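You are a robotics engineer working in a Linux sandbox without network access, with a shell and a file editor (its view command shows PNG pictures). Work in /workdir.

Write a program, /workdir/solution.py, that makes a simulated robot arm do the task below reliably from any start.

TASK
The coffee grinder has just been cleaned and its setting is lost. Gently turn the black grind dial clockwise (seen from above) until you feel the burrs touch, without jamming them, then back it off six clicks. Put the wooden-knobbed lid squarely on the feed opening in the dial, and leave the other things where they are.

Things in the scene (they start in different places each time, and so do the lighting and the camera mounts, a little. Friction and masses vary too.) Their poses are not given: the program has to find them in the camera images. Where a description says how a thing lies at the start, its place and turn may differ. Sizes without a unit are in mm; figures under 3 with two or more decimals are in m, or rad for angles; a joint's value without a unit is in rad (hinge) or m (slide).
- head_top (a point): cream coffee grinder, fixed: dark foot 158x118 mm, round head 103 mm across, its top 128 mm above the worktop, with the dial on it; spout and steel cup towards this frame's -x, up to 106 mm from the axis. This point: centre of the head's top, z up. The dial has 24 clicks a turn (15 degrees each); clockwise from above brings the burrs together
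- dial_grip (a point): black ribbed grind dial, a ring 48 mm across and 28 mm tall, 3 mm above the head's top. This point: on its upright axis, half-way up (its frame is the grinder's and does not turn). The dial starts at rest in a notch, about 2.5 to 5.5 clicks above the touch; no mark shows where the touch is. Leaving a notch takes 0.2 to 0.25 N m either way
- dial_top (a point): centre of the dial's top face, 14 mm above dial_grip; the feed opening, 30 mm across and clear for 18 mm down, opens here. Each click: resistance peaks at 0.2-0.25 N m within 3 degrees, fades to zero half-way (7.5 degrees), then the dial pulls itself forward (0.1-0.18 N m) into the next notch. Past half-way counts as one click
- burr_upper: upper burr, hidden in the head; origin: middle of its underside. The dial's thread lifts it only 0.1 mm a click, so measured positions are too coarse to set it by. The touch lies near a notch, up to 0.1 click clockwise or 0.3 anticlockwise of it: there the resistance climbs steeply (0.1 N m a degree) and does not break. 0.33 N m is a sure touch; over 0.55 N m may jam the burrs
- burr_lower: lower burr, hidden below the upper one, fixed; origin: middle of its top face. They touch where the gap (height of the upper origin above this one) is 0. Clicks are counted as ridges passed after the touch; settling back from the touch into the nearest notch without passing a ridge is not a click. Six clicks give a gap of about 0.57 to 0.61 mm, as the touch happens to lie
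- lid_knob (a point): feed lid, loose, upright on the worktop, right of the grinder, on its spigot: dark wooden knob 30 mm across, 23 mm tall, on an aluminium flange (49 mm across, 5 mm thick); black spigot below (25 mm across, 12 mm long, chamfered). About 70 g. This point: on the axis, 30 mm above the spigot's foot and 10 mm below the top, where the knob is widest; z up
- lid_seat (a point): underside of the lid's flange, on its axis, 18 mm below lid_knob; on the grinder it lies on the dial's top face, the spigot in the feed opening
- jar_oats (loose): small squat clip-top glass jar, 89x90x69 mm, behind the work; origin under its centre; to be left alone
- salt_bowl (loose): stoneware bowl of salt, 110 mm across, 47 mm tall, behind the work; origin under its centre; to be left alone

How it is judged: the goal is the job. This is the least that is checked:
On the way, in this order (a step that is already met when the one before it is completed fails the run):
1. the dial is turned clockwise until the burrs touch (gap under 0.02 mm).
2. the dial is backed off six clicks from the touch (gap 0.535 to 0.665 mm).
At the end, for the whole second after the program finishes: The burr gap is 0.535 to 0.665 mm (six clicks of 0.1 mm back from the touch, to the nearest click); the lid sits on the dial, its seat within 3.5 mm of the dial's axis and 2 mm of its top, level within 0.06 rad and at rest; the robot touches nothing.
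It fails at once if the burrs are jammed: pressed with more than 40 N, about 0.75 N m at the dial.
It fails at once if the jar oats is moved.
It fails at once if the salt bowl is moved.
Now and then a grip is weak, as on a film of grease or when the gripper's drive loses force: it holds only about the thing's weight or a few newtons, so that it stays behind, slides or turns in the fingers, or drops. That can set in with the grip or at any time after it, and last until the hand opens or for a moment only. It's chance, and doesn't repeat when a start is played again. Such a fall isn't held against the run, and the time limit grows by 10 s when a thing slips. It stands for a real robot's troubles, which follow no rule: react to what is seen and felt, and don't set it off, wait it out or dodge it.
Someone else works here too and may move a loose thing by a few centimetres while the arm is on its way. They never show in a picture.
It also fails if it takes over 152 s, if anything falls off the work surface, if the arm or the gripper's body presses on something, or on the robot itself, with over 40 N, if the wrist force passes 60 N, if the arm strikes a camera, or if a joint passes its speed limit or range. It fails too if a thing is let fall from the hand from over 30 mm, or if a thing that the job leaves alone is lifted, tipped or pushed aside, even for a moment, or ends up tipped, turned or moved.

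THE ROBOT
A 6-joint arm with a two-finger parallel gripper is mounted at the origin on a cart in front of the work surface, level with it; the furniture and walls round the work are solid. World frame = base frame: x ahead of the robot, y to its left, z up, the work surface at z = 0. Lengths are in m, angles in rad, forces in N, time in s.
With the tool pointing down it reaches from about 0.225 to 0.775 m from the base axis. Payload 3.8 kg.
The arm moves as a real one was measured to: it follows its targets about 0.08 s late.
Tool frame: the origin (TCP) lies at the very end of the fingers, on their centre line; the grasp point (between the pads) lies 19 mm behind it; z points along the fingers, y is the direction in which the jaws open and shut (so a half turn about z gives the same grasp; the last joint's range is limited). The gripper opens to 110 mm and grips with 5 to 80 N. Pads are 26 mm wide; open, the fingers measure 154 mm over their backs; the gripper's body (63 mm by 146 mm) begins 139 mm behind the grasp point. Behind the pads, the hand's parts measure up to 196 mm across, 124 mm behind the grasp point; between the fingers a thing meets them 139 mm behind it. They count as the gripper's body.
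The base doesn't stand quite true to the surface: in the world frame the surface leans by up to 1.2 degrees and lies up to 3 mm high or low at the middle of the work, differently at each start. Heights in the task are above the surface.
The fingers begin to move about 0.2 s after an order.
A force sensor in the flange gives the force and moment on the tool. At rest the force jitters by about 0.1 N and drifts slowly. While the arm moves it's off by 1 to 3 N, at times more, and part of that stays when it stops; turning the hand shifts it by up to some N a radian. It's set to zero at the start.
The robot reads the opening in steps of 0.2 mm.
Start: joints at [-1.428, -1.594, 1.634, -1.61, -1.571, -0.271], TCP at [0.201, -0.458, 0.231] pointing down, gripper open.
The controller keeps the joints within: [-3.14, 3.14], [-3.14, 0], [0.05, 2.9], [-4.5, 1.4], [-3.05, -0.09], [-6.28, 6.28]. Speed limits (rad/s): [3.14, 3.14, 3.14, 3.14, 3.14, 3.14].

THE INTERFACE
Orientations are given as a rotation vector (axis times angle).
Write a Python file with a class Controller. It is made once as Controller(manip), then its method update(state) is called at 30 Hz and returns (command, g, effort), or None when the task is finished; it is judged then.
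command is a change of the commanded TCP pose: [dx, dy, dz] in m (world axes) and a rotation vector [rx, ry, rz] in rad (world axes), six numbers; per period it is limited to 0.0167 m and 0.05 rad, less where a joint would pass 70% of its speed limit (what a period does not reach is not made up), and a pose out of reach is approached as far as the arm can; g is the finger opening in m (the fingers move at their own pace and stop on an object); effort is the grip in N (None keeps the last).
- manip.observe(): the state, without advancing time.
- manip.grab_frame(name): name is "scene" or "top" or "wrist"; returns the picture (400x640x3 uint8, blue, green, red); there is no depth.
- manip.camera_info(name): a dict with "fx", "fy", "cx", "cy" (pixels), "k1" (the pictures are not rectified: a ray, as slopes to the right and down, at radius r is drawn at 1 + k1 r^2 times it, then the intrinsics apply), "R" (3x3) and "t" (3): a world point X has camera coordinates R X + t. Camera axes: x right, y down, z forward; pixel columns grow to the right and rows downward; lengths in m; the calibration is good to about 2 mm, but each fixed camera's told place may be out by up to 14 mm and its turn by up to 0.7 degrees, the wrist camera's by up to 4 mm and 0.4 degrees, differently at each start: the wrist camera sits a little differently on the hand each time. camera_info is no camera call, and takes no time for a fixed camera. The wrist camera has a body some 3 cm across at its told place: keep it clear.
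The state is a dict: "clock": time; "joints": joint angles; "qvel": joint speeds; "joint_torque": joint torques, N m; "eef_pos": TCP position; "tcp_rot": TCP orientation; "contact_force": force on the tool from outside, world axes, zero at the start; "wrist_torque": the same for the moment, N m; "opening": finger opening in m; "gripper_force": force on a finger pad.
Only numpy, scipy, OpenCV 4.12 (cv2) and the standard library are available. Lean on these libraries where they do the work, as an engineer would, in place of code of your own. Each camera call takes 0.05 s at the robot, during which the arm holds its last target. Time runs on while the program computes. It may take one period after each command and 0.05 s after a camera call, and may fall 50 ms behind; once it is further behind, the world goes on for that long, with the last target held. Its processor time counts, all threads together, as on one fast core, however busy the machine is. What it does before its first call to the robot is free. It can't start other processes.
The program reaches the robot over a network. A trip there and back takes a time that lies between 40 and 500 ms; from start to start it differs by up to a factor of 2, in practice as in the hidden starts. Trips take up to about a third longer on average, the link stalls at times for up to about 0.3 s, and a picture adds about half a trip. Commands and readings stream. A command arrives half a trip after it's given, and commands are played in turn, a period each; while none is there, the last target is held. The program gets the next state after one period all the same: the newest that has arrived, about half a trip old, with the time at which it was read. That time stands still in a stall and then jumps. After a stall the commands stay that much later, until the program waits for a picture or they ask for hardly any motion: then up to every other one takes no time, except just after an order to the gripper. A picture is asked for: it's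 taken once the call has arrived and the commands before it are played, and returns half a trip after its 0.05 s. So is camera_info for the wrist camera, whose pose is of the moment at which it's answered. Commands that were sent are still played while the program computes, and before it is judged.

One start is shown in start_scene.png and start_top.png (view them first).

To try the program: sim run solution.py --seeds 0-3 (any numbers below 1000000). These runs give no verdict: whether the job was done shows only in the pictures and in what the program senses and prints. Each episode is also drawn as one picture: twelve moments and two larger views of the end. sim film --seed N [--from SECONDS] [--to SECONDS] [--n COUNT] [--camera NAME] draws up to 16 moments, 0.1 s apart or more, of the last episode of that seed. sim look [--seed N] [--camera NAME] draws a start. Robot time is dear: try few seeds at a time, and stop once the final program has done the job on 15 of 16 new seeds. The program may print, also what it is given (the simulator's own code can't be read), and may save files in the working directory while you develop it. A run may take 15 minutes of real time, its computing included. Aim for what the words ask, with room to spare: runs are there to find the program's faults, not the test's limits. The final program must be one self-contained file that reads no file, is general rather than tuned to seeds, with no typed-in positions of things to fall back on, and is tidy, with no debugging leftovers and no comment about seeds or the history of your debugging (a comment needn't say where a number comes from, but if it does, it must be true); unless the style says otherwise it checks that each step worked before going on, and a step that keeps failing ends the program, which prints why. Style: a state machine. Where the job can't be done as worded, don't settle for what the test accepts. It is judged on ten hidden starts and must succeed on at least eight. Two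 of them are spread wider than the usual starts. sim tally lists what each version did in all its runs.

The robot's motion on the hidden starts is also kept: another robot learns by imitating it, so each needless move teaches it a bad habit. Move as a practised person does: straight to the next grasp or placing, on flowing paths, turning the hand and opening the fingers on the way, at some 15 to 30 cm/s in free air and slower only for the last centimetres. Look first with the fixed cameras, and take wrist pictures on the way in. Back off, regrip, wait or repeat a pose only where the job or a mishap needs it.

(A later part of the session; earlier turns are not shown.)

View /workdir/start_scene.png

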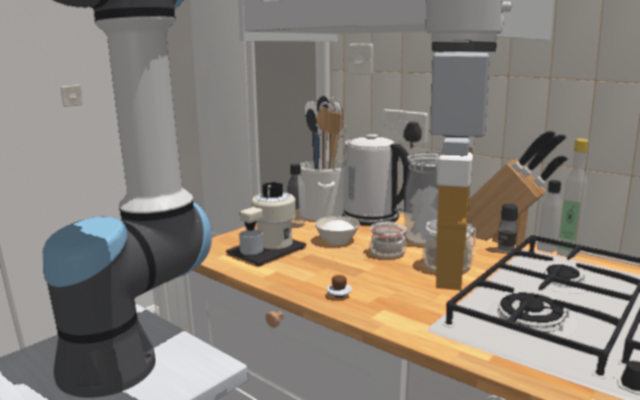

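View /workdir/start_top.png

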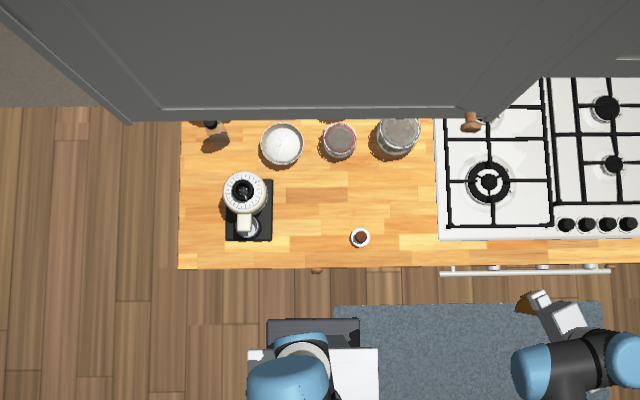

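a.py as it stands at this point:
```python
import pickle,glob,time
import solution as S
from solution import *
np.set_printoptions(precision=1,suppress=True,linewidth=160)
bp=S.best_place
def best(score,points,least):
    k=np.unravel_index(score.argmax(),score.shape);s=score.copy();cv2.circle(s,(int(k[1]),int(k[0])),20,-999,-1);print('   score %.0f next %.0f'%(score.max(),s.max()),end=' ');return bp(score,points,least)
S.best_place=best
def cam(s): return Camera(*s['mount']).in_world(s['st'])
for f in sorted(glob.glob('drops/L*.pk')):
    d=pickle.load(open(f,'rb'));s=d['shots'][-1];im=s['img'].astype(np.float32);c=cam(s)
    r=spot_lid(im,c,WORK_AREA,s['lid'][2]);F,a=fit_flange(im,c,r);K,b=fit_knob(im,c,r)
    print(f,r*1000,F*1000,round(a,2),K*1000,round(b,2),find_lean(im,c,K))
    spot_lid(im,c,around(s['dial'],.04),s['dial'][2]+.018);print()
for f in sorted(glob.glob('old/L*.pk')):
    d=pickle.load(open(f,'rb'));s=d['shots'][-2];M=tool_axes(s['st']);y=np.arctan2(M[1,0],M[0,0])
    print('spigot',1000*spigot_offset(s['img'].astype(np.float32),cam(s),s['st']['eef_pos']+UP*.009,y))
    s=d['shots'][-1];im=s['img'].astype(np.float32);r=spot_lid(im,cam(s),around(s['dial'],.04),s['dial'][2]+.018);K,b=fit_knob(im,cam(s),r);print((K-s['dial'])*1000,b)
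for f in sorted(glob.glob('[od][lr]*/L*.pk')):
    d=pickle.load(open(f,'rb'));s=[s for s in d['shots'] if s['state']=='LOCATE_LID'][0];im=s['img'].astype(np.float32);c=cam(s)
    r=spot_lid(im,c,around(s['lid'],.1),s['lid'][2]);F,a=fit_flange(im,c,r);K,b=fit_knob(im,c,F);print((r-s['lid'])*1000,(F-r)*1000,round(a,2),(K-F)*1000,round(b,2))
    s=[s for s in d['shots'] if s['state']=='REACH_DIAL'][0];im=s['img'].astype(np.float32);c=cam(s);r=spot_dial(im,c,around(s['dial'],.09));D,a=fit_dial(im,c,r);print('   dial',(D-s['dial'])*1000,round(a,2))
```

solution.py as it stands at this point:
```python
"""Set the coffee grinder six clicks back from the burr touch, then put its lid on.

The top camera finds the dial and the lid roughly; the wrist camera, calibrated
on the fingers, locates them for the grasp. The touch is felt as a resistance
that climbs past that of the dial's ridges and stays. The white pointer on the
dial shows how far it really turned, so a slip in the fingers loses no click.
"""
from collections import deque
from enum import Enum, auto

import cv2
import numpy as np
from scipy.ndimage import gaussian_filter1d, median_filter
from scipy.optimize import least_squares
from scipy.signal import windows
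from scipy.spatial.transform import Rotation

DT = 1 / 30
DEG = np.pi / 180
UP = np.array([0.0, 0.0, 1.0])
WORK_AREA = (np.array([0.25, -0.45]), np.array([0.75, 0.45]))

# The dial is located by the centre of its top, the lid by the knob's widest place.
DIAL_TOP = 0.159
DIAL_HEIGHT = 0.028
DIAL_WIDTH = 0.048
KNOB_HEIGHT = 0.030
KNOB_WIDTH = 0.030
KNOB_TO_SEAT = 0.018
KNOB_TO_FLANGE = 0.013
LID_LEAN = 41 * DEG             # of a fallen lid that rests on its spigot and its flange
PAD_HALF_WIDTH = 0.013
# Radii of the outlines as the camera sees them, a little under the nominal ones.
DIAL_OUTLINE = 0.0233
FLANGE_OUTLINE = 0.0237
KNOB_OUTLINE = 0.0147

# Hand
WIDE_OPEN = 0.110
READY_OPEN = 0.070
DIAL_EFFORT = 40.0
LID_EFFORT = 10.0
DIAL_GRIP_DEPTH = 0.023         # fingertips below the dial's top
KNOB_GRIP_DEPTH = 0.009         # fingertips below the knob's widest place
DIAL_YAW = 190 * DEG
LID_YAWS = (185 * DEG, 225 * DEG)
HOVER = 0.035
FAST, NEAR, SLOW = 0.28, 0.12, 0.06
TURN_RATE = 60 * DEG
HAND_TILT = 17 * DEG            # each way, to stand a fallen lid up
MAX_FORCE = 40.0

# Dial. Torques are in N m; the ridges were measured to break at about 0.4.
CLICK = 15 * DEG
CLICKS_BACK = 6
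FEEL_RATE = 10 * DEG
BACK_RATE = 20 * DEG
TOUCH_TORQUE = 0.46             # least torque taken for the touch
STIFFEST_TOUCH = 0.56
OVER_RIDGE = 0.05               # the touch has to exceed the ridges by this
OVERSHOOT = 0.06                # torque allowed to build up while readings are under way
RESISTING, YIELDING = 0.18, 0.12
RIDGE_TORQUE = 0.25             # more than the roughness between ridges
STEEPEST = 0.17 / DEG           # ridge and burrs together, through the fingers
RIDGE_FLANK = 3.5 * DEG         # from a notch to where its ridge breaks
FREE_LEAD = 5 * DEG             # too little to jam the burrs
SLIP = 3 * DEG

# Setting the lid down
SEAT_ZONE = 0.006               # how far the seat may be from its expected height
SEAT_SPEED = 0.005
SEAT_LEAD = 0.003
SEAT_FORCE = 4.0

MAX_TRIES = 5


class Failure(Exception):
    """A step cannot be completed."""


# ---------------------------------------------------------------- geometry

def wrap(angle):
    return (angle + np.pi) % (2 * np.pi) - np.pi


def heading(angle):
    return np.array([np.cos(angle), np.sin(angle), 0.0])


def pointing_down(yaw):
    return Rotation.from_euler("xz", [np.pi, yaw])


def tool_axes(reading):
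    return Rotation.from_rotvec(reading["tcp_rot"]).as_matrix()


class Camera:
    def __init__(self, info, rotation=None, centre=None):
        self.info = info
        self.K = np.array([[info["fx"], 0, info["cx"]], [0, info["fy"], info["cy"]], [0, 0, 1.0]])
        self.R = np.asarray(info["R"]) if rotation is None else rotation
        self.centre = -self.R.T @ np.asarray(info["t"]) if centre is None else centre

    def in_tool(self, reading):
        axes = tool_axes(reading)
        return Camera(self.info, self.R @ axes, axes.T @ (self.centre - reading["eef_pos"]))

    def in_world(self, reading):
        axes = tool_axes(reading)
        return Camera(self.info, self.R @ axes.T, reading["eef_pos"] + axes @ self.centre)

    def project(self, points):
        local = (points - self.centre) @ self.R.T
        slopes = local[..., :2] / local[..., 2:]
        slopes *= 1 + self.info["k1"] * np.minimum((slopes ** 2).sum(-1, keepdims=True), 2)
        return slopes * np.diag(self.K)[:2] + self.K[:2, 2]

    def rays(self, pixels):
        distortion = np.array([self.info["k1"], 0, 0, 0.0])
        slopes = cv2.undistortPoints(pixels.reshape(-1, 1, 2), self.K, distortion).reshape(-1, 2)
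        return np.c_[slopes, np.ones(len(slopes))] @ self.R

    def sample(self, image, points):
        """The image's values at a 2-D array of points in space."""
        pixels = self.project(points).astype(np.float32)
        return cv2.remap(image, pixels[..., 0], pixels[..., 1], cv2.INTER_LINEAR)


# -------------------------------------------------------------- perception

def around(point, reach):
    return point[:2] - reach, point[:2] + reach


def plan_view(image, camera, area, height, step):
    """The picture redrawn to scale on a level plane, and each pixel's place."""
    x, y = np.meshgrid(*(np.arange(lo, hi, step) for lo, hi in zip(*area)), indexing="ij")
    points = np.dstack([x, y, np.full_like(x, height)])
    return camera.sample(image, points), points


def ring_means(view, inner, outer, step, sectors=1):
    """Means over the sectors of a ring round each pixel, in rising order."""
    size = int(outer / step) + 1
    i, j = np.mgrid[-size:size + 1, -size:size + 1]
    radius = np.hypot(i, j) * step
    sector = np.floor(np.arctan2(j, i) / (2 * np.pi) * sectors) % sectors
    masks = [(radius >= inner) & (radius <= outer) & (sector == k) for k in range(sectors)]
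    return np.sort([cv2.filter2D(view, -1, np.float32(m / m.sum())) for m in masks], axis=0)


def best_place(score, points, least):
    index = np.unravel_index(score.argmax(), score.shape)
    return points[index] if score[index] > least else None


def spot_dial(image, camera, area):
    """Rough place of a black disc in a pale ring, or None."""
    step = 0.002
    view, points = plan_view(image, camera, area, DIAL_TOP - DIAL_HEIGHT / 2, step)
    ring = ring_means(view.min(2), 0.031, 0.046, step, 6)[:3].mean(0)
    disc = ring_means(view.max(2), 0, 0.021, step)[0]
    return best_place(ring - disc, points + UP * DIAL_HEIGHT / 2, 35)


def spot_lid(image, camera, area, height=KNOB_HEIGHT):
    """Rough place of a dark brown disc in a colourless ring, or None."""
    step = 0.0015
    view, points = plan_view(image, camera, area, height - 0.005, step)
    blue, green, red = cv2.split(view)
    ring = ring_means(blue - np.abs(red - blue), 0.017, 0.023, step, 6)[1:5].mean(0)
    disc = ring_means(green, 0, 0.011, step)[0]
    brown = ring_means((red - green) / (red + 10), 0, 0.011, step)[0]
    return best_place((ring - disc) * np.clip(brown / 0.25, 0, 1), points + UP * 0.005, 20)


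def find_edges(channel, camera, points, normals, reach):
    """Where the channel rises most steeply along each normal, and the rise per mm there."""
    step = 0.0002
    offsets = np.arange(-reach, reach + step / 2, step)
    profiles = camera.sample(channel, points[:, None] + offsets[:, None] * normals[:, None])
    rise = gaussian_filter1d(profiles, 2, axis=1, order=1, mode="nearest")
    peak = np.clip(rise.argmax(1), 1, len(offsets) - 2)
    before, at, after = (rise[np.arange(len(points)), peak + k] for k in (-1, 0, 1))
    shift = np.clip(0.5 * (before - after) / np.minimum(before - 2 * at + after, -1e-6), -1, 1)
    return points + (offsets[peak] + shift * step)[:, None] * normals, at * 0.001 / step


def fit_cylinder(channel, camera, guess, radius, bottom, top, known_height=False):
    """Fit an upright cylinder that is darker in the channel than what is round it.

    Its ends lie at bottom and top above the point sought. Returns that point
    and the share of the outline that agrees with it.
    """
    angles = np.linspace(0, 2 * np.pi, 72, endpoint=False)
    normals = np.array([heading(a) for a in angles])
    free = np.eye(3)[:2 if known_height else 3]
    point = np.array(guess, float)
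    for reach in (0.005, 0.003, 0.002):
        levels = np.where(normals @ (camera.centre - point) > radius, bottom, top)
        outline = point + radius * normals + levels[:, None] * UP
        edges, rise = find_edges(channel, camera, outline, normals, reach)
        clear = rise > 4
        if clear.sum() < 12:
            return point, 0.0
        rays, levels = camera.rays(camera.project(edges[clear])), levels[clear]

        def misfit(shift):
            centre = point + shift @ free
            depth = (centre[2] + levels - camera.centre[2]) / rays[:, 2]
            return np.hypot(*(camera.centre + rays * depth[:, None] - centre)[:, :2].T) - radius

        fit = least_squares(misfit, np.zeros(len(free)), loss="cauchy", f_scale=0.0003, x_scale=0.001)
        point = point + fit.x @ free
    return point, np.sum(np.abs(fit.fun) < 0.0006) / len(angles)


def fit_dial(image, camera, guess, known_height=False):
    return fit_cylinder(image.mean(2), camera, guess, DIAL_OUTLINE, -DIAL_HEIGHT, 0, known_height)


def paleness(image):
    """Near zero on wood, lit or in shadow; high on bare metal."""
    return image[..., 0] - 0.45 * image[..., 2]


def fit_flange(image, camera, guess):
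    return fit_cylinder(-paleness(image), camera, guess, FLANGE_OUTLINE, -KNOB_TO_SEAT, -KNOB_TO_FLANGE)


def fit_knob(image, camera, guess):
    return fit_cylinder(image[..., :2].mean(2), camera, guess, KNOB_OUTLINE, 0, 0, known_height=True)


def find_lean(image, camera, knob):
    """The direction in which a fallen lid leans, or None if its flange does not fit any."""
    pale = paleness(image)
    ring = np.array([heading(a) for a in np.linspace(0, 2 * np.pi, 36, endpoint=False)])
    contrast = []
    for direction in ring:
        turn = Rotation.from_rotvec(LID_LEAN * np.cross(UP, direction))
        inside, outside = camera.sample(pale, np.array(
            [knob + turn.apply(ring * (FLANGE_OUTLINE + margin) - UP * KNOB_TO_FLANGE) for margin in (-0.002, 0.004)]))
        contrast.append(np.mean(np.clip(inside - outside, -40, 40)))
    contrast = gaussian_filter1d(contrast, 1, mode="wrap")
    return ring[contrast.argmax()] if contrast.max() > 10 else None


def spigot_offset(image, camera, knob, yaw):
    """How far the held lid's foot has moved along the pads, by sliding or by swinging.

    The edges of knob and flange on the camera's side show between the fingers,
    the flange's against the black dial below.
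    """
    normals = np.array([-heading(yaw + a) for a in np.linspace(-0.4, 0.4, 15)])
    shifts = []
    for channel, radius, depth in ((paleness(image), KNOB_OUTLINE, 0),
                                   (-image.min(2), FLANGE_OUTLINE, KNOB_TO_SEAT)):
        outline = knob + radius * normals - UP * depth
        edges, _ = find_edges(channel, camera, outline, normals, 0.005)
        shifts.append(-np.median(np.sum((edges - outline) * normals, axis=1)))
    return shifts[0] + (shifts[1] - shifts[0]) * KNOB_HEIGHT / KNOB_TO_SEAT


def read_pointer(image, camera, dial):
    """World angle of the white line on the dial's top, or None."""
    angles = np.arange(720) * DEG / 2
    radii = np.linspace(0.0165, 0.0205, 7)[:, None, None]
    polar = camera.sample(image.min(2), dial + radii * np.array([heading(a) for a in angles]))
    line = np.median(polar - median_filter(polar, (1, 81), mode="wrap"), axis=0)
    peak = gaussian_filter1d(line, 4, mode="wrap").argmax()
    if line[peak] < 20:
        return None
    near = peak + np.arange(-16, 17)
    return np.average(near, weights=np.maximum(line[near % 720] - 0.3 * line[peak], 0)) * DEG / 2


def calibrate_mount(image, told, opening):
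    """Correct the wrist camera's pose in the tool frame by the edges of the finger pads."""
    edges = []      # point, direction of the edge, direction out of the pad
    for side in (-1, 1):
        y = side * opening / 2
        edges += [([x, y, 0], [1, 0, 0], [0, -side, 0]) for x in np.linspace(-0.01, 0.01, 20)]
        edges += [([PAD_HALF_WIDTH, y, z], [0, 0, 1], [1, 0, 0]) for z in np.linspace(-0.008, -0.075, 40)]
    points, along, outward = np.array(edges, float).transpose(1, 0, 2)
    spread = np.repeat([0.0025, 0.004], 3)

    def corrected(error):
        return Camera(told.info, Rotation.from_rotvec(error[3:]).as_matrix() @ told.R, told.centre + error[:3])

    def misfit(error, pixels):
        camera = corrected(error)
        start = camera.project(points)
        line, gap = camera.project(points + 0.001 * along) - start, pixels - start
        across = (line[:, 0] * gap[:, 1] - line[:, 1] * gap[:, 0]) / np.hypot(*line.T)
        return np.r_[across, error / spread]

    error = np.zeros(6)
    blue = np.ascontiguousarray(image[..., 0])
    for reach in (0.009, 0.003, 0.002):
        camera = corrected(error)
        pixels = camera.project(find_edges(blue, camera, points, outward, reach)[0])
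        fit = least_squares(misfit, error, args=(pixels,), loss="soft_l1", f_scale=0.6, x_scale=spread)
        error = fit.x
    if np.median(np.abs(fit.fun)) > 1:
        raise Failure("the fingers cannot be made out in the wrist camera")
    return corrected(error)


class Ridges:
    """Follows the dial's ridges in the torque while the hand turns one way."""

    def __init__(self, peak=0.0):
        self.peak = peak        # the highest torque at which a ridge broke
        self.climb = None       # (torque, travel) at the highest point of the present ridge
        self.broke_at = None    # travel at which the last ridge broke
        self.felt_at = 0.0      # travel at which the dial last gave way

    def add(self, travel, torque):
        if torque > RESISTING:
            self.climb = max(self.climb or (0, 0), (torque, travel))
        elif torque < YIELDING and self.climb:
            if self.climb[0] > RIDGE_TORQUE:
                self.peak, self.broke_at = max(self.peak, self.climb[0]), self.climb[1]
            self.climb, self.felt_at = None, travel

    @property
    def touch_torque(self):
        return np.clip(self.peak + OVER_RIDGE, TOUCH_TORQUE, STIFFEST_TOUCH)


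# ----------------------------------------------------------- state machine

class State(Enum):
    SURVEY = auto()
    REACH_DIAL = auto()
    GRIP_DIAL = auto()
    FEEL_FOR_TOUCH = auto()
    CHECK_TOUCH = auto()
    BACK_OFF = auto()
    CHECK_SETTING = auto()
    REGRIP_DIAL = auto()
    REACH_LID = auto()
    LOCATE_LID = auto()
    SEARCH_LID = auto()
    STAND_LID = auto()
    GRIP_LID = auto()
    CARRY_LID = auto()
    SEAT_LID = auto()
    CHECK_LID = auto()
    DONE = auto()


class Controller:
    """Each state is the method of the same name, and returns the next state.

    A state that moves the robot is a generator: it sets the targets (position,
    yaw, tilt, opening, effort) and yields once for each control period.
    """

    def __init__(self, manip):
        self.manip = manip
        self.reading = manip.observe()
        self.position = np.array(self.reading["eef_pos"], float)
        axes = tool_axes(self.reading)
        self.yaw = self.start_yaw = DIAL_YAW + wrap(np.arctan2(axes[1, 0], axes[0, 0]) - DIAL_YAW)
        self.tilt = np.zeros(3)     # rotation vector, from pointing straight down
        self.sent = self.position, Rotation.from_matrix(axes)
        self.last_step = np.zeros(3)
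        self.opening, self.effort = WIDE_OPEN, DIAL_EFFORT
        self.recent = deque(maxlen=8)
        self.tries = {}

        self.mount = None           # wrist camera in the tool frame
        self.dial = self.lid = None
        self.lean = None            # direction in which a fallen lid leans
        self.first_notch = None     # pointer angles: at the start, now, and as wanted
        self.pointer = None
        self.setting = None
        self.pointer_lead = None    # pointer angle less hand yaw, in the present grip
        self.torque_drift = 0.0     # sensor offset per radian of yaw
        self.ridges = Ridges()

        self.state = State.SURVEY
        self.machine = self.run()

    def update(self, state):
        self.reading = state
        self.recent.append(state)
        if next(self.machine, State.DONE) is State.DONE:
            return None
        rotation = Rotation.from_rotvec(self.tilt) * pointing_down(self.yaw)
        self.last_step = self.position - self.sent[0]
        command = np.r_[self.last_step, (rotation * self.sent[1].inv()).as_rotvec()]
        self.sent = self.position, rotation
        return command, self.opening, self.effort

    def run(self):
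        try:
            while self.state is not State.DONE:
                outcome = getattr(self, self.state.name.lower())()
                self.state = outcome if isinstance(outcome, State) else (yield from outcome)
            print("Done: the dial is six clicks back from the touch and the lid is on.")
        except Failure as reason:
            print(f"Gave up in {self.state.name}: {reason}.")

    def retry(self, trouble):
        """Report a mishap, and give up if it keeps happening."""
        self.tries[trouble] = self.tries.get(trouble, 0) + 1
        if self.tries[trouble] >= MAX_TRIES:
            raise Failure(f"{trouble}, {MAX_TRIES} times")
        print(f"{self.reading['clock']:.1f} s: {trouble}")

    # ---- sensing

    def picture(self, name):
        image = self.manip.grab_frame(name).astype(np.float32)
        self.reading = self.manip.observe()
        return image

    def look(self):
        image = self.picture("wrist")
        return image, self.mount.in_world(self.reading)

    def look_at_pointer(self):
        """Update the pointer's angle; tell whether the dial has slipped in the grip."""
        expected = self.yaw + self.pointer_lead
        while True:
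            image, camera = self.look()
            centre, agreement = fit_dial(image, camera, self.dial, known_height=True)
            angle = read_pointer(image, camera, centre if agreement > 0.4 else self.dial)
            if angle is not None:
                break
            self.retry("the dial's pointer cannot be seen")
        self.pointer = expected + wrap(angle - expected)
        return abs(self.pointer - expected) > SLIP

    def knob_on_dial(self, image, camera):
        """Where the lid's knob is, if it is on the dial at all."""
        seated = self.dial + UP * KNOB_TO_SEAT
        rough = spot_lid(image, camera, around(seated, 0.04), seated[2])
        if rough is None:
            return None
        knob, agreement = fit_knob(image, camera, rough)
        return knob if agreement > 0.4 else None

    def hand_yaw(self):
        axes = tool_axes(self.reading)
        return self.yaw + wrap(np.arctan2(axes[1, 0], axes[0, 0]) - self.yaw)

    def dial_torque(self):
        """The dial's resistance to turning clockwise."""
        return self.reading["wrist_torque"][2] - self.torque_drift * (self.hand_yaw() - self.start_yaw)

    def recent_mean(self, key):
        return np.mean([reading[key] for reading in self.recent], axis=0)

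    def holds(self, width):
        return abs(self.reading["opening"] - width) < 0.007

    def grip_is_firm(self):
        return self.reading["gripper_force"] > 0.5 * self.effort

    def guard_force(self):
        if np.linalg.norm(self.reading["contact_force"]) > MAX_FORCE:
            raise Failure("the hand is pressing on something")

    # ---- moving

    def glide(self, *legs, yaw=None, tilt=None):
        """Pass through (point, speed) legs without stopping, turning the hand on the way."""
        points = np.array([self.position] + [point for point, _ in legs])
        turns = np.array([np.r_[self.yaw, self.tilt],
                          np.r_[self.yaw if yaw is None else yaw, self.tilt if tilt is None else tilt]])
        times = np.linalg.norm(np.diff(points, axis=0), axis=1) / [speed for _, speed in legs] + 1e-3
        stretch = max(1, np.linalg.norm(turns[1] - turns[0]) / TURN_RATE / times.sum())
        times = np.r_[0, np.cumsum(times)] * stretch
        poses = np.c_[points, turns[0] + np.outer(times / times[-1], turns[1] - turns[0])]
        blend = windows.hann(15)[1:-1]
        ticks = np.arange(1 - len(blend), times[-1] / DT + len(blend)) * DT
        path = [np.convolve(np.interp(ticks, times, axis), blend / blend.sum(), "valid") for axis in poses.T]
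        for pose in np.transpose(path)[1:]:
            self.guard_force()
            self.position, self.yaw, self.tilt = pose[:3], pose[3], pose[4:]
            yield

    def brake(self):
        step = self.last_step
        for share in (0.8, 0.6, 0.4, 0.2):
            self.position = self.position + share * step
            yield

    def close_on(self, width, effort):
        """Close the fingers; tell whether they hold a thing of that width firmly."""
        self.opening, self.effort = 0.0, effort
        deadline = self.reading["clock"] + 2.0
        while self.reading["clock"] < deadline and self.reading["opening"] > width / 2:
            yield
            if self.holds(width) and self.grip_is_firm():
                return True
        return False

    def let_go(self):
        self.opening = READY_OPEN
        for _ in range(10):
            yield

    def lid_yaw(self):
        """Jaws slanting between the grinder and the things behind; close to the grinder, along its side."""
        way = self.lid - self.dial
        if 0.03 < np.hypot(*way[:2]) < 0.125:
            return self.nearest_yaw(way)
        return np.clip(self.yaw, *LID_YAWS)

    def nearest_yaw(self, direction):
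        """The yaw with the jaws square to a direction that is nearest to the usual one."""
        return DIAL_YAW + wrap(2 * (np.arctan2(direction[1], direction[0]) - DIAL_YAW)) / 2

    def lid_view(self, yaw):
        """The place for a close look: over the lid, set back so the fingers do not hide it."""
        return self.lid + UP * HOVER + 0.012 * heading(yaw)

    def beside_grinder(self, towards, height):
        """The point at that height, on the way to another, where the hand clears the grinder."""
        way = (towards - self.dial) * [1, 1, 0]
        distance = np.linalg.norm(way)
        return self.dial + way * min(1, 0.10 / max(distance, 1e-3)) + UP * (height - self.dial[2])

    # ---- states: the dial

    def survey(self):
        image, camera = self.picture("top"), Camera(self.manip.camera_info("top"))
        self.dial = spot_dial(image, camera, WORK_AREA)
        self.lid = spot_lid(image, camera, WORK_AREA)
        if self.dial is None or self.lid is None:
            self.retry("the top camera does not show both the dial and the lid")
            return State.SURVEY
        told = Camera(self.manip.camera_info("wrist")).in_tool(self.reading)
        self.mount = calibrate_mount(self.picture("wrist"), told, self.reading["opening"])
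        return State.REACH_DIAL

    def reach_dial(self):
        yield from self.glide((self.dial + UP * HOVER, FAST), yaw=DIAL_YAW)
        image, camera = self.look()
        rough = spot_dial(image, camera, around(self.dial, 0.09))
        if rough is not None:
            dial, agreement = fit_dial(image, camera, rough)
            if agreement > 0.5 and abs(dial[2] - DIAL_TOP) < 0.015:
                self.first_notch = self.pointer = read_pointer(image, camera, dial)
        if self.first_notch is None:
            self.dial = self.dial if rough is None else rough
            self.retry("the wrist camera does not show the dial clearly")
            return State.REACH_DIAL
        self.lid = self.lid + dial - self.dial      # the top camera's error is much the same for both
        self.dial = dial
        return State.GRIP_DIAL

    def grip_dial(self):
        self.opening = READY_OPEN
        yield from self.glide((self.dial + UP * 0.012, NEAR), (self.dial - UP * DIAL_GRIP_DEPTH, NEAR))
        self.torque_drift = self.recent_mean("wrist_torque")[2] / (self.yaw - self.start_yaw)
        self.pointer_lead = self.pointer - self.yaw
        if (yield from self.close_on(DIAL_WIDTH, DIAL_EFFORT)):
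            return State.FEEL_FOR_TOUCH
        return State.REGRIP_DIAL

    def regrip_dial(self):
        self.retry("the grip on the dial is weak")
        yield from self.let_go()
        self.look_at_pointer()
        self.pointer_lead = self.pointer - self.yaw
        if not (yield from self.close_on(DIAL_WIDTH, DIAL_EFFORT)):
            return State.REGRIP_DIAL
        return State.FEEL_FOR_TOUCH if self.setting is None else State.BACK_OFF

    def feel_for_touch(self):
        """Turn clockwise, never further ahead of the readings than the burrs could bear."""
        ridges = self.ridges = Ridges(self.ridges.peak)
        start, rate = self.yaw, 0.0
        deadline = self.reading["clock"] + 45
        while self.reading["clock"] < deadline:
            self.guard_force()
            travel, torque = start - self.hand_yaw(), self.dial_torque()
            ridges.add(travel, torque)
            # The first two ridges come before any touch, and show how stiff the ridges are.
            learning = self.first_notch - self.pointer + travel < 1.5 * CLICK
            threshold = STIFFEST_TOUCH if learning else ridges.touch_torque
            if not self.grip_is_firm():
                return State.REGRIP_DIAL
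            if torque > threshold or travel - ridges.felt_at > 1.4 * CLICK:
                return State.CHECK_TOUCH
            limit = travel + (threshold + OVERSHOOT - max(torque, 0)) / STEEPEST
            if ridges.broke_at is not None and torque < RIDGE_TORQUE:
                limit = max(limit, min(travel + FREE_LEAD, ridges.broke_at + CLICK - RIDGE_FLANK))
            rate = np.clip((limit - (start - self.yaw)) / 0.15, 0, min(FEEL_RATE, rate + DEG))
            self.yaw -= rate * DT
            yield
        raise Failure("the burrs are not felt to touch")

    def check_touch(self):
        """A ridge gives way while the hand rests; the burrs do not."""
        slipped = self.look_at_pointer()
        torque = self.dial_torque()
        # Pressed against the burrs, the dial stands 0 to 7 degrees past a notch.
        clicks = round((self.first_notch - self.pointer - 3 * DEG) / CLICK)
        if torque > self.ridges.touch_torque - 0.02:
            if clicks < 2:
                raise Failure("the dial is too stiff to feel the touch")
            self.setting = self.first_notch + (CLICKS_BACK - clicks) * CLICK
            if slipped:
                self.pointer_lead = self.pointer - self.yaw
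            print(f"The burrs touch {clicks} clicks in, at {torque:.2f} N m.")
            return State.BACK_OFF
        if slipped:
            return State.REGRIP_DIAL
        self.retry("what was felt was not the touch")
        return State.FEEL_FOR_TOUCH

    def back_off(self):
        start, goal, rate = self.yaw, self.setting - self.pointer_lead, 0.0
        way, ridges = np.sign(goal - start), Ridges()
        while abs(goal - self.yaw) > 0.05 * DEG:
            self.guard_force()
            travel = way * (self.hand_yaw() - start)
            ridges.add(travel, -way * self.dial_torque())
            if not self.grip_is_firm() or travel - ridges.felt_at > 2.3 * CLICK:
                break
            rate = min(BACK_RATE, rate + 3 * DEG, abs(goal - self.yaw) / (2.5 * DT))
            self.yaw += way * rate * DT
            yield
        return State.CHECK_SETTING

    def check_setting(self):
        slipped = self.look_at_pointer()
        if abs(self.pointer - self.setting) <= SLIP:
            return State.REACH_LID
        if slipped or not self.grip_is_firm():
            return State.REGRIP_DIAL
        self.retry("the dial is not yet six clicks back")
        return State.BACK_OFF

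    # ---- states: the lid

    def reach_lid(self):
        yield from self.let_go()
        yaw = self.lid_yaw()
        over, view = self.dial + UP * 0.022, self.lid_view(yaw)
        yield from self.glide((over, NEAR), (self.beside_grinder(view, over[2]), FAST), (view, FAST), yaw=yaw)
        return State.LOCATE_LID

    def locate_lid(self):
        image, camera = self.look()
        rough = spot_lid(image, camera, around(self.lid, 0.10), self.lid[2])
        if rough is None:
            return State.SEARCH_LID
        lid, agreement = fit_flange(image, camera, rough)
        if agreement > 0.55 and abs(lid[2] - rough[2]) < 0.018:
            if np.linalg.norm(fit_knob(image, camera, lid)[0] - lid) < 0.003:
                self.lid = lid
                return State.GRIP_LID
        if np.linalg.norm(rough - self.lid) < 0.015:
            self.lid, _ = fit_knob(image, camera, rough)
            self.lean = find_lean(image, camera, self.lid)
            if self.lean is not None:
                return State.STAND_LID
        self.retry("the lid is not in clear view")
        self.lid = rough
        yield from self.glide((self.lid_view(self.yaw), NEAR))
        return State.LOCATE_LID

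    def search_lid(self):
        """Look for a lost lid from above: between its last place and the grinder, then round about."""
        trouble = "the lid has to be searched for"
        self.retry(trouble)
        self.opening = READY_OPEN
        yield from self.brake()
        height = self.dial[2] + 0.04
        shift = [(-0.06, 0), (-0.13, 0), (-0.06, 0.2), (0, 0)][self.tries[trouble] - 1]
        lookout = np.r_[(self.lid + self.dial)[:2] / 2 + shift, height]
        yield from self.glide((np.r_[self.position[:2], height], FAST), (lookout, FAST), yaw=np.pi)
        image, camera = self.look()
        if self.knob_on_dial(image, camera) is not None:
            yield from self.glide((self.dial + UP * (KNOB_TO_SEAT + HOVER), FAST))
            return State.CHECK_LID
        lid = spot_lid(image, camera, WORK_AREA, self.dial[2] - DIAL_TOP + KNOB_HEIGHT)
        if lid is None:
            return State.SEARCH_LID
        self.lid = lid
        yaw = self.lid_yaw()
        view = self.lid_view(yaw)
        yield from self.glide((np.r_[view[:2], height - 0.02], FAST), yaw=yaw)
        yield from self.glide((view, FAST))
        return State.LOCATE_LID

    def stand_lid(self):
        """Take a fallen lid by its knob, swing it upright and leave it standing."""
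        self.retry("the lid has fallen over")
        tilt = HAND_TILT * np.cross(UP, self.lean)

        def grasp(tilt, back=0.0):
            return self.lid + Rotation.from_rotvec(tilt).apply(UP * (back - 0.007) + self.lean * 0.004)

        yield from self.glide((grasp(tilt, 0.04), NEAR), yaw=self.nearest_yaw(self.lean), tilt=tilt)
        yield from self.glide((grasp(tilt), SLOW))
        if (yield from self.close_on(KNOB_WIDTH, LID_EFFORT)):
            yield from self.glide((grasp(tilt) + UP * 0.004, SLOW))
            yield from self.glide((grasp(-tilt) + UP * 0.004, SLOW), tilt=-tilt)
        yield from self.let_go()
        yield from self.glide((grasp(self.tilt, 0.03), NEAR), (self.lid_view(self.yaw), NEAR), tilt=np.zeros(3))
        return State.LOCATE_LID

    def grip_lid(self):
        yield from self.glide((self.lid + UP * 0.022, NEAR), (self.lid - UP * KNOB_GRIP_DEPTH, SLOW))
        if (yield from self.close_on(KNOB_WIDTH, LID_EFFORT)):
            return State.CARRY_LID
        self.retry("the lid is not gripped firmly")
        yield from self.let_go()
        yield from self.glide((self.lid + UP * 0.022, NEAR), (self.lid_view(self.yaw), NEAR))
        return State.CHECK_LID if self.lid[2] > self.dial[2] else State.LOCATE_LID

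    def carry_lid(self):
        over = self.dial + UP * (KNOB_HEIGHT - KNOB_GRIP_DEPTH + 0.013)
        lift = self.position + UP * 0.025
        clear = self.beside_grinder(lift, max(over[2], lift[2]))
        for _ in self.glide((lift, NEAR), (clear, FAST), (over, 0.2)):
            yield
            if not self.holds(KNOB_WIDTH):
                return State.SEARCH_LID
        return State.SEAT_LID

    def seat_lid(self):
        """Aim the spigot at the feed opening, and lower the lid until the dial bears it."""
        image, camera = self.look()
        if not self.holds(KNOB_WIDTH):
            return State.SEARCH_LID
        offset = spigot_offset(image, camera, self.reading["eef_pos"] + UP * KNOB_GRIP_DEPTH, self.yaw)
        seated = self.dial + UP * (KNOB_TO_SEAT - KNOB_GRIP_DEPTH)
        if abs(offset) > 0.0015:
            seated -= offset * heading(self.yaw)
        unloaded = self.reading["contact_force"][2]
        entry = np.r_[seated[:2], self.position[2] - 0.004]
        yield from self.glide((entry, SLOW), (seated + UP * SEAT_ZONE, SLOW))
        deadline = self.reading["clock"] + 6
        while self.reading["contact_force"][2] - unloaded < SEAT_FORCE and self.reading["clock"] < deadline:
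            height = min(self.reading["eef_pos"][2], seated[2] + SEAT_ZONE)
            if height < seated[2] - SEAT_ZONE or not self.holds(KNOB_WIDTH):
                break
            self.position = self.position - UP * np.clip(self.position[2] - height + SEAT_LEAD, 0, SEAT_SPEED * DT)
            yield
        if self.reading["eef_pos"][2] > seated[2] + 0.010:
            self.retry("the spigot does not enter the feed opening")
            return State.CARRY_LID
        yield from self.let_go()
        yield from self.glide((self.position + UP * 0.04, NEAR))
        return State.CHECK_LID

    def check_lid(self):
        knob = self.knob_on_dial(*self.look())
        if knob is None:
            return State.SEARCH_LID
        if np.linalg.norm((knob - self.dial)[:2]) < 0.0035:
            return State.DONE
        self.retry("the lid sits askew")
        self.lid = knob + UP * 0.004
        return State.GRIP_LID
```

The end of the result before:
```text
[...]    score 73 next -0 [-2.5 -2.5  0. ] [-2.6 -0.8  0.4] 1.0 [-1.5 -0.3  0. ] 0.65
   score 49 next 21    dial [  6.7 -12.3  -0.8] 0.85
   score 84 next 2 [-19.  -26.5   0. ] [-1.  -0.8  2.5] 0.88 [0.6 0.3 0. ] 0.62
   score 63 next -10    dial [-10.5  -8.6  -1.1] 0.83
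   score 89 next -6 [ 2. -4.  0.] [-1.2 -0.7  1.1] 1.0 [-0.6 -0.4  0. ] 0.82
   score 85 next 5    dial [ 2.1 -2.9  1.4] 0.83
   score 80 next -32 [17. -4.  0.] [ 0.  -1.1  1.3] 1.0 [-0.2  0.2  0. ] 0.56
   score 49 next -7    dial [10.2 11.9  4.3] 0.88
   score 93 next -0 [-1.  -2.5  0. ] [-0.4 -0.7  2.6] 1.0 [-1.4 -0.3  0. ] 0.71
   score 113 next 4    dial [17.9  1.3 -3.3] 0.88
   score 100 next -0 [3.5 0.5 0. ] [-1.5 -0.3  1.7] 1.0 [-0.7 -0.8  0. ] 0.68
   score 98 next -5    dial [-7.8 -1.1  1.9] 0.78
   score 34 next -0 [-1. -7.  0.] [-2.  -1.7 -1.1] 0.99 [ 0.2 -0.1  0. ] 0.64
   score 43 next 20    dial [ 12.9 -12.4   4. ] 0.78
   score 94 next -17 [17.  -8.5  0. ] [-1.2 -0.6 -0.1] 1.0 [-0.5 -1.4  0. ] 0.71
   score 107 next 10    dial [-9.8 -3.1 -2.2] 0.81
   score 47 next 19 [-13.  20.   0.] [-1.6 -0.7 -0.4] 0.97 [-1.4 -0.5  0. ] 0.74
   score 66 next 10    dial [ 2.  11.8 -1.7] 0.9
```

```bash
cd /workdir; cat > ed.py <<'E'
s=open('solution.py').read()
def rep(a,b,n=1):
    global s
    assert s.count(a)==n,(a,s.count(a))
    s=s.replace(a,b)
def between(a,b,new):
    global s
    i=s.index(a);j=s.index(b,i) if b else len(s)
    s=s[:i]+new+s[j:]
def save(): open('solution.py','w').write(s)
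E
python3 - <<'E'
from ed import *
rep("radius, bottom, top, known_height=False):","radius, bottom, top):")
rep("    free = np.eye(3)[:2 if known_height else 3]\n","")
rep("centre = point + shift @ free","centre = point + shift")
rep("np.zeros(len(free))","np.zeros(3)")
rep("point + fit.x @ free","point + fit.x")
rep("def fit_dial(image, camera, guess, known_height=False):","def fit_dial(image, camera, guess):")
rep("-DIAL_HEIGHT, 0, known_height)","-DIAL_HEIGHT, 0)")
rep("""    return fit_cylinder(image[..., :2].mean(2), camera, guess, KNOB_OUTLINE, 0, 0, known_height=True)
""",'''    """The knob's place at the height of the guess; its size says too little about that height."""
    knob, agreement = fit_cylinder(image[..., :2].mean(2), camera, guess, KNOB_WIDTH / 2, 0, 0)
    if abs(knob[2] - guess[2]) > 0.04:
        return guess, 0.0
    return camera.at_height(knob, guess[2]), agreement
''')
rep("KNOB_OUTLINE = 0.0147\n","")
rep("(paleness(image), KNOB_OUTLINE, 0)","(paleness(image), KNOB_WIDTH / 2, 0)")
rep("    def sample(self",'''    def at_height(self, point, height):
        """The point at that height on the same line of sight."""
        sight = point - self.centre
        return self.centre + sight * (height - self.centre[2]) / sight[2]

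    def sample(self''')
rep("""fit_dial(image, camera, self.dial, known_height=True)
            angle = read_pointer(image, camera, centre if agreement > 0.4 else self.dial)""","""fit_dial(image, camera, self.dial)
            centre = camera.at_height(centre, self.dial[2]) if agreement > 0.4 else self.dial
            angle = read_pointer(image, camera, centre)""")
rep("points + UP * 0.005, 20)","points + UP * 0.005, 12)")
rep("points + UP * DIAL_HEIGHT / 2, 35)","points + UP * DIAL_HEIGHT / 2, 20)")
between("def find_lean(","def spigot_offset",'''def find_lean(image, camera, knob):
    """The direction in which a fallen lid leans, or None if its flange shows no lean."""
    pale = paleness(image)
    ring = np.array([heading(a) for a in np.linspace(0, 2 * np.pi, 36, endpoint=False)])

    def contrast(lean):
        turn = Rotation.from_rotvec(LID_LEAN * np.cross(UP, lean))
        rims = [knob + turn.apply(ring * (FLANGE_OUTLINE + gap) - UP * KNOB_TO_FLANGE) for gap in (-0.002, 0.004)]
        inside, outside = camera.sample(pale, np.array(rims))
        return np.mean(np.clip(inside - outside, -40, 40))

    scores = gaussian_filter1d([contrast(lean) for lean in ring], 1, mode="wrap")
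    return ring[scores.argmax()] if scores.max() > max(10, contrast(np.zeros(3))) else None


''')
rep("""        lid = spot_lid(image, camera, WORK_AREA, self.dial[2]""","""        centre, rim = camera.project(self.dial + np.array([[0, 0, 0], [0.035, 0, 0]]))
        cv2.circle(image, centre.astype(int).tolist(), int(np.linalg.norm(rim - centre)), 0, -1)   # hide the dial
        lid = spot_lid(image, camera, WORK_AREA, self.dial[2]""")
rep("return knob if agreement > 0.4 else None","return knob if agreement > 0.5 else None")
save()
E
sed -i 's/^    spot_lid(im,c,around(s\[.dial.\],.04),s\[.dial.\]\[2\]+.018);print()/    r=spot_lid(im,c,around(s["dial"],.04),s["dial"][2]+.018);print("ondial",None if r is None else fit_knob(im,c,r))/' a.py; python3 a.py | head -50
cat > droptail.py <<'E'
_B2=Controller
class Controller(_B2):
    n=0;m=0
    def grip_dial(s):
        return State.REACH_LID
    def hook(s,out):
        if s.state is State.CARRY_LID: s.n+=1
        if s.n>6+int(abs(s.D['shots'][0]['info']['t'][0])*1e6)%24 and s.m<12:
            s.m+=1
            return out[0],.034,out[2]
        return out
    def save(s):
        s.setting=None;super().save()
E
```

```text
   score 36 next 13 drops/L125_5501.pk [ 419.5 -226.5   22.2] [ 431.7 -202.3  115.4] 0.29 [ 423.1 -228.9   22.2] 0.57 [ 0.6 -0.8  0. ]
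   score 11 next 2 ondial None
   score 127 next 12 drops/L140_5513.pk [ 491.5 -262.5   34.7] [ 491.6 -268.2   33.3] 0.78 [ 491.7 -262.8   34.7] 0.46 None
   score 1 next 0 ondial None
   score 33 next 7 drops/L188_5238.pk [ 529.  -162.    27.9] [ 532.  -152.4   99.1] 0.32 [ 532.2 -165.2   27.9] 0.67 [ 0.6 -0.8  0. ]
   score 4 next 4 ondial None
   score 98 next 33 drops/L209_5630.pk [446.5 -46.5  29.5] [445.2 -48.7  29.6] 0.99 [445.3 -49.   29.5] 0.72 None
   score 34 next 5 ondial (array([0.5, 0.1, 0.2]), 0.0)
   score 126 next 28 drops/L243_5477.pk [445.  -94.5  31.4] [444.4 -95.1  35.5] 1.0 [444.1 -95.9  31.4] 0.88 None
   score 25 next 23 ondial (array([0.5, 0. , 0.2]), np.float64(0.3888888888888889))
   score 63 next 9 drops/L41_5478.pk [541.  -58.5  32.6] [541.2 -62.4  29.2] 0.28 [544.7 -52.9  32.6] 0.61 [0.5 0.9 0. ]
   score 4 next 3 ondial None
   score 34 next 17 drops/L62_5368.pk [ 475.  -187.5   35.5] [ 474.7 -193.3   35.4] 0.49 [ 472.4 -181.4   35.5] 0.58 [-0.2  1.   0. ]
   score 9 next 7 ondial None
   score 97 next 10 drops/L63_5527.pk [ 443.5 -187.5   29.3] [ 443.1 -190.4   29.9] 0.89 [ 442.7 -190.7   29.3] 0.51 None
   score 6 next 3 ondial None
spigot 0.13860472265317544
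   score 81 next 34 [-1.2 -1.1 18. ] 0.7361111111111112
spigot -0.3073692198619362
   score 57 next 15 [ 1.5 -2.  18. ] 0.5833333333333334
spigot -0.2812328078371897
   score 82 next 41 [-1.5 -1.3 18. ] 0.8611111111111112
spigot -0.8164732455567082
   score 55 next 6 [-1.1 -0.3 18. ] 0.8888888888888888
   score 41 next 12 [-1.  -5.5  0. ] [-2.4  0.3 -7. ] 1.0 [-0.6 -0.5  0. ] 0.96
   score 83 next 11    dial [ 2.3 -4.  -0.9] 0.82
   score 98 next 4 [ 0.5 -5.5  0. ] [ 1.1 -0.5  7.9] 1.0 [-0.9 -0.1 -0. ] 0.92
   score 121 next 10    dial [ 0.8 -6.5 -3.2] 0.83
   score 102 next -38 [ 2.  -2.5  0. ] [-2.1 -0.3 -3.8] 1.0 [-0.7 -0.4 -0. ] 1.0
   score 107 next 9    dial [16.1 -8.9  1.7] 0.86
   score 73 next -0 [-2.5 -2.5  0. ] [-2.6 -0.8  0.4] 1.0 [-0.6 -0.3 -0. ] 0.79
   score 49 next 21    dial [  6.7 -12.3  -0.8] 0.85
   score 84 next 2 [-19.  -26.5   0. ] [-1.  -0.8  2.5] 0.88 [-0.2 -0.4 -0. ] 0.74
   score 63 next -10    dial [-10.5  -8.6  -1.1] 0.83
   score 89 next -6 [ 2. -4.  0.] [-1.2 -0.7  1.1] 1.0 [-0.4 -0.3 -0. ] 0.94
   score 85 next 5    dial [ 2.1 -2.9  1.4] 0.83
   score 80 next -32 [17. -4.  0.] [ 0.  -1.1  1.3] 1.0 [-0.6  0.4 -0. ] 0.86
   score 49 next -7    dial [10.2 11.9  4.3] 0.88
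   score 93 next -0 [-1.  -2.5  0. ] [-0.4 -0.7  2.6] 1.0 [-1.  -0.1 -0. ] 0.96
   score 113 next 4    dial [17.9  1.3 -3.3] 0.88
   score 100 next -0 [3.5 0.5 0. ] [-1.5 -0.3  1.7] 1.0 [-0.  -0.8 -0. ] 0.76
   score 98 next -5    dial [-7.8 -1.1  1.9] 0.78
   score 34 next -0 [-1. -7.  0.] [-2.  -1.7 -1.1] 0.99 [-0.2 -0.6 -0. ] 0.96
   score 43 next 20    dial [ 12.9 -12.4   4. ] 0.78
   score 94 next -17 [17.  -8.5  0. ] [-1.2 -0.6 -0.1] 1.0 [-0.3 -1.   0. ] 1.0
   score 107 next 10    dial [-9.8 -3.1 -2.2] 0.81
   score 47 next 19 [-13.  20.   0.] [-1.6 -0.7 -0.4] 0.97 [-0.9 -0.3 -0. ] 0.93
   score 66 next 10    dial [ 2.  11.8 -1.7] 0.9
```

```bash
cd /workdir; python3 - <<'E'
from ed import *
rep("""        rough = spot_lid(image, camera, around(seated, 0.04), seated[2])
        if rough is None:
            return None
        knob, agreement = fit_knob(image, camera, rough)
        return knob if agreement > 0.5 else None
""","""        rough = spot_lid(image, camera, around(seated, 0.04), seated[2])
        fits = [fit_knob(image, camera, guess) for guess in (seated, rough) if guess is not None]
        knob, agreement = max(fits, key=lambda fit: fit[1])
        return knob if rough is not None and agreement > 0.5 else None
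""")
rep("guess, KNOB_WIDTH / 2, 0, 0)","guess, KNOB_WIDTH / 2, 0, 0.005)")
rep("< 0.0035:","< 0.004:")
save()
E
cat > a2.py <<'E'
import pickle,glob,time
from solution import *
np.set_printoptions(precision=1,suppress=True,linewidth=160)
def cam(s): return Camera(*s['mount']).in_world(s['st'])
for f in sorted(glob.glob('old/L*.pk'))+sorted(glob.glob('drops/L*.pk')):
    d=pickle.load(open(f,'rb'))
    s=d['shots'][-1];im=s['img'].astype(np.float32);z=s['dial']+UP*.018;r=spot_lid(im,cam(s),around(z,.04),z[2])
    for g in(z,r):
        if g is not None: K,b=fit_knob(im,cam(s),g);print((g-z)*1000,(K-z)*1000,round(b,2),end=' | ')
    s=[s for s in d['shots'] if s['state']=='LOCATE_LID'][0];im=s['img'].astype(np.float32);c=cam(s)
    r=spot_lid(im,c,around(s['lid'],.1),s['lid'][2]);F,a=fit_flange(im,c,r);K,b=fit_knob(im,c,F);print((K-F)*1000,round(b,2))
E
python3 a2.py; cat solution.py devtail.py droptail.py > dev.py; sim run dev.py --seeds 10,14,15,16,17 | grep -v drawn
```

```text
[0. 0. 0.] [-0.7 -0.5  0. ] 0.93 | [0.5 0.5 0. ] [-0.7 -0.5  0. ] 0.93 | [ 0.4 -0.2 -0. ] 0.85
[0. 0. 0.] [0.9 0.9 0. ] 1.0 | [-4. -4.  0.] [ 0.3 -0.7  0. ] 0.49 | [ 0.3  0.  -0. ] 1.0
[0. 0. 0.] [-0.8 -0.7  0. ] 0.96 | [-2.5  0.5  0. ] [-0.8 -0.7  0. ] 0.96 | [-0.  -0.3  0. ] 1.0
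[0. 0. 0.] [-0.5  0.4  0. ] 1.0 | [-2.5 -1.   0. ] [-0.5  0.4 -0. ] 1.0 | [-0.3 -0.  -0. ] 1.0
[0. 0. 0.] [ 0.6 -5.7  0. ] 0.12 | [ 0.1 -0.3  0. ] 1.0
[0. 0. 0.] [0. 0. 0.] 0.0 | [-0.3  0.2 -0. ] 1.0
[0. 0. 0.] [0. 0. 0.] 0.0 | [-0.1 -0.2 -0. ] 1.0
[0. 0. 0.] [-1.3 -3.7  0. ] 0.25 | [-4.  2.  0.] [-2.6 -3.8  0. ] 0.24 | [ 0.1  0.1 -0. ] 0.9
[0. 0. 0.] [-1.4 -1.4  0. ] 0.4 | [3.5 5.  0. ] [-1.3 -1.4  0. ] 0.4 | [ 0.6  0.2 -0. ] 0.97
[0. 0. 0.] [ 0.3 -3.4  0. ] 0.26 | [ 0.3 -0.  -0. ] 1.0
[0. 0. 0.] [-0.   4.8  0. ] 0.18 | [-0.   0.6 -0. ] 0.83
[0. 0. 0.] [0. 0. 0.] 0.0 | [-0.2  0.2 -0. ] 1.0
seed 10: ran (24.55 s, 0.25 s of it while the program computed)
  peaks (forces smoothed over 0.04 s; joint_speed as a share of its limit): {'wrist_N': 16.05, 'joint_speed': 0.25}
  printed:
    11.1 s: the lid has to be searched for
    Done: the dial is six clicks back from the touch and the lid is on.
    41_5478 REACH_DIAL@0.0 REACH_LID@4.4 GRIP_LID@7.0 CARRY_LID@9.7 SEARCH_LID@11.1 GRIP_LID@14.5 CARRY_LID@17.1 SEAT_LID@18.8 DONE@22.4
    dial [0.4661 0.1251 0.1605] lid [ 0.5343 -0.0713  0.033 ] ridge 0.000 maxcw 0.000 drift 0.000 seterr None
seed 14: stopped at 39.93 s: the force at the wrist passed 60 N (39.93 s, 0.61 s of it while the program computed)
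  peaks (forces smoothed over 0.04 s; joint_speed as a share of its limit): {'wrist_N': 63.02, 'joint_speed': 0.41}
  printed:
    13.5 s: the lid has to be searched for
    15.5 s: the lid has to be searched for
    20.3 s: the lid is not in clear view
    22.3 s: the lid is not in clear view
    24.0 s: the lid is not in clear view
    25.8 s: the lid is not in clear view
    27.7 s: the lid has to be searched for
    31.4 s: the lid has to be searched for
    36.9 s: the lid has fallen over
seed 15: ran (28.53 s, 0.33 s of it while the program computed)
  peaks (forces smoothed over 0.04 s; joint_speed as a share of its limit): {'wrist_N': 16.08, 'joint_speed': 0.24}
  printed:
    12.8 s: the lid has to be searched for
    Done: the dial is six clicks back from the touch and the lid is on.
    125_5501 REACH_DIAL@0.0 REACH_LID@4.7 GRIP_LID@7.9 CARRY_LID@11.1 SEARCH_LID@12.8 GRIP_LID@16.7 CARRY_LID@19.5 SEAT_LID@21.7 DONE@26.1
    dial [0.5083 0.1041 0.1583] lid [ 0.4084 -0.2137  0.0243] ridge 0.000 maxcw 0.000 drift 0.000 seterr None
seed 16: ran (26.54 s, 0.36 s of it while the program computed)
  peaks (forces smoothed over 0.04 s; joint_speed as a share of its limit): {'wrist_N': 16.11, 'joint_speed': 0.23}; upsets: ['lid was moved 20 mm at 3.3 s']
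  printed:
    11.8 s: the lid has to be searched for
    Done: the dial is six clicks back from the touch and the lid is on.
    62_5368 REACH_DIAL@0.0 REACH_LID@4.5 GRIP_LID@7.3 CARRY_LID@10.1 SEARCH_LID@11.8 GRIP_LID@15.4 CARRY_LID@18.0 SEAT_LID@19.8 DONE@24.4
    dial [0.5142 0.1099 0.1633] lid [ 0.492  -0.1174  0.0345] ridge 0.000 maxcw 0.000 drift 0.000 seterr None
seed 17: ran (32.14 s, 0.2 s of it while the program computed)
  peaks (forces smoothed over 0.04 s; joint_speed as a share of its limit): {'wrist_N': 15.89, 'joint_speed': 0.32}
  printed:
    11.2 s: the lid has to be searched for
    15.3 s: the lid has fallen over
    Done: the dial is six clicks back from the touch and the lid is on.
    188_5238 REACH_DIAL@0.0 REACH_LID@4.2 GRIP_LID@7.0 CARRY_LID@9.6 SEARCH_LID@11.2 STAND_LID@14.5 GRIP_LID@21.5 CARRY_LID@24.0 SEAT_LID@25.7 DONE@29.8
    dial [0.5203 0.0451 0.1609] lid [ 0.5212 -0.1244  0.0305] ridge 0.000 maxcw 0.000 drift 0.000 seterr None
5 run
```

```bash
cd /workdir; sim film --seed 14 --from 11 --to 39.9 --n 16 --camera wrist; sim film --seed 17 --from 14 --to 24 --n 16 --camera scene; ls -t pics | head -3
```

```text
picture: /workdir/pics/part_0_14.png
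picture: /workdir/pics/part_1_17.png
part_1_17.png
part_0_14.png
film_32_17.png
```

View /workdir/pics/part_0_14.png

View /workdir/pics/part_1_17.png

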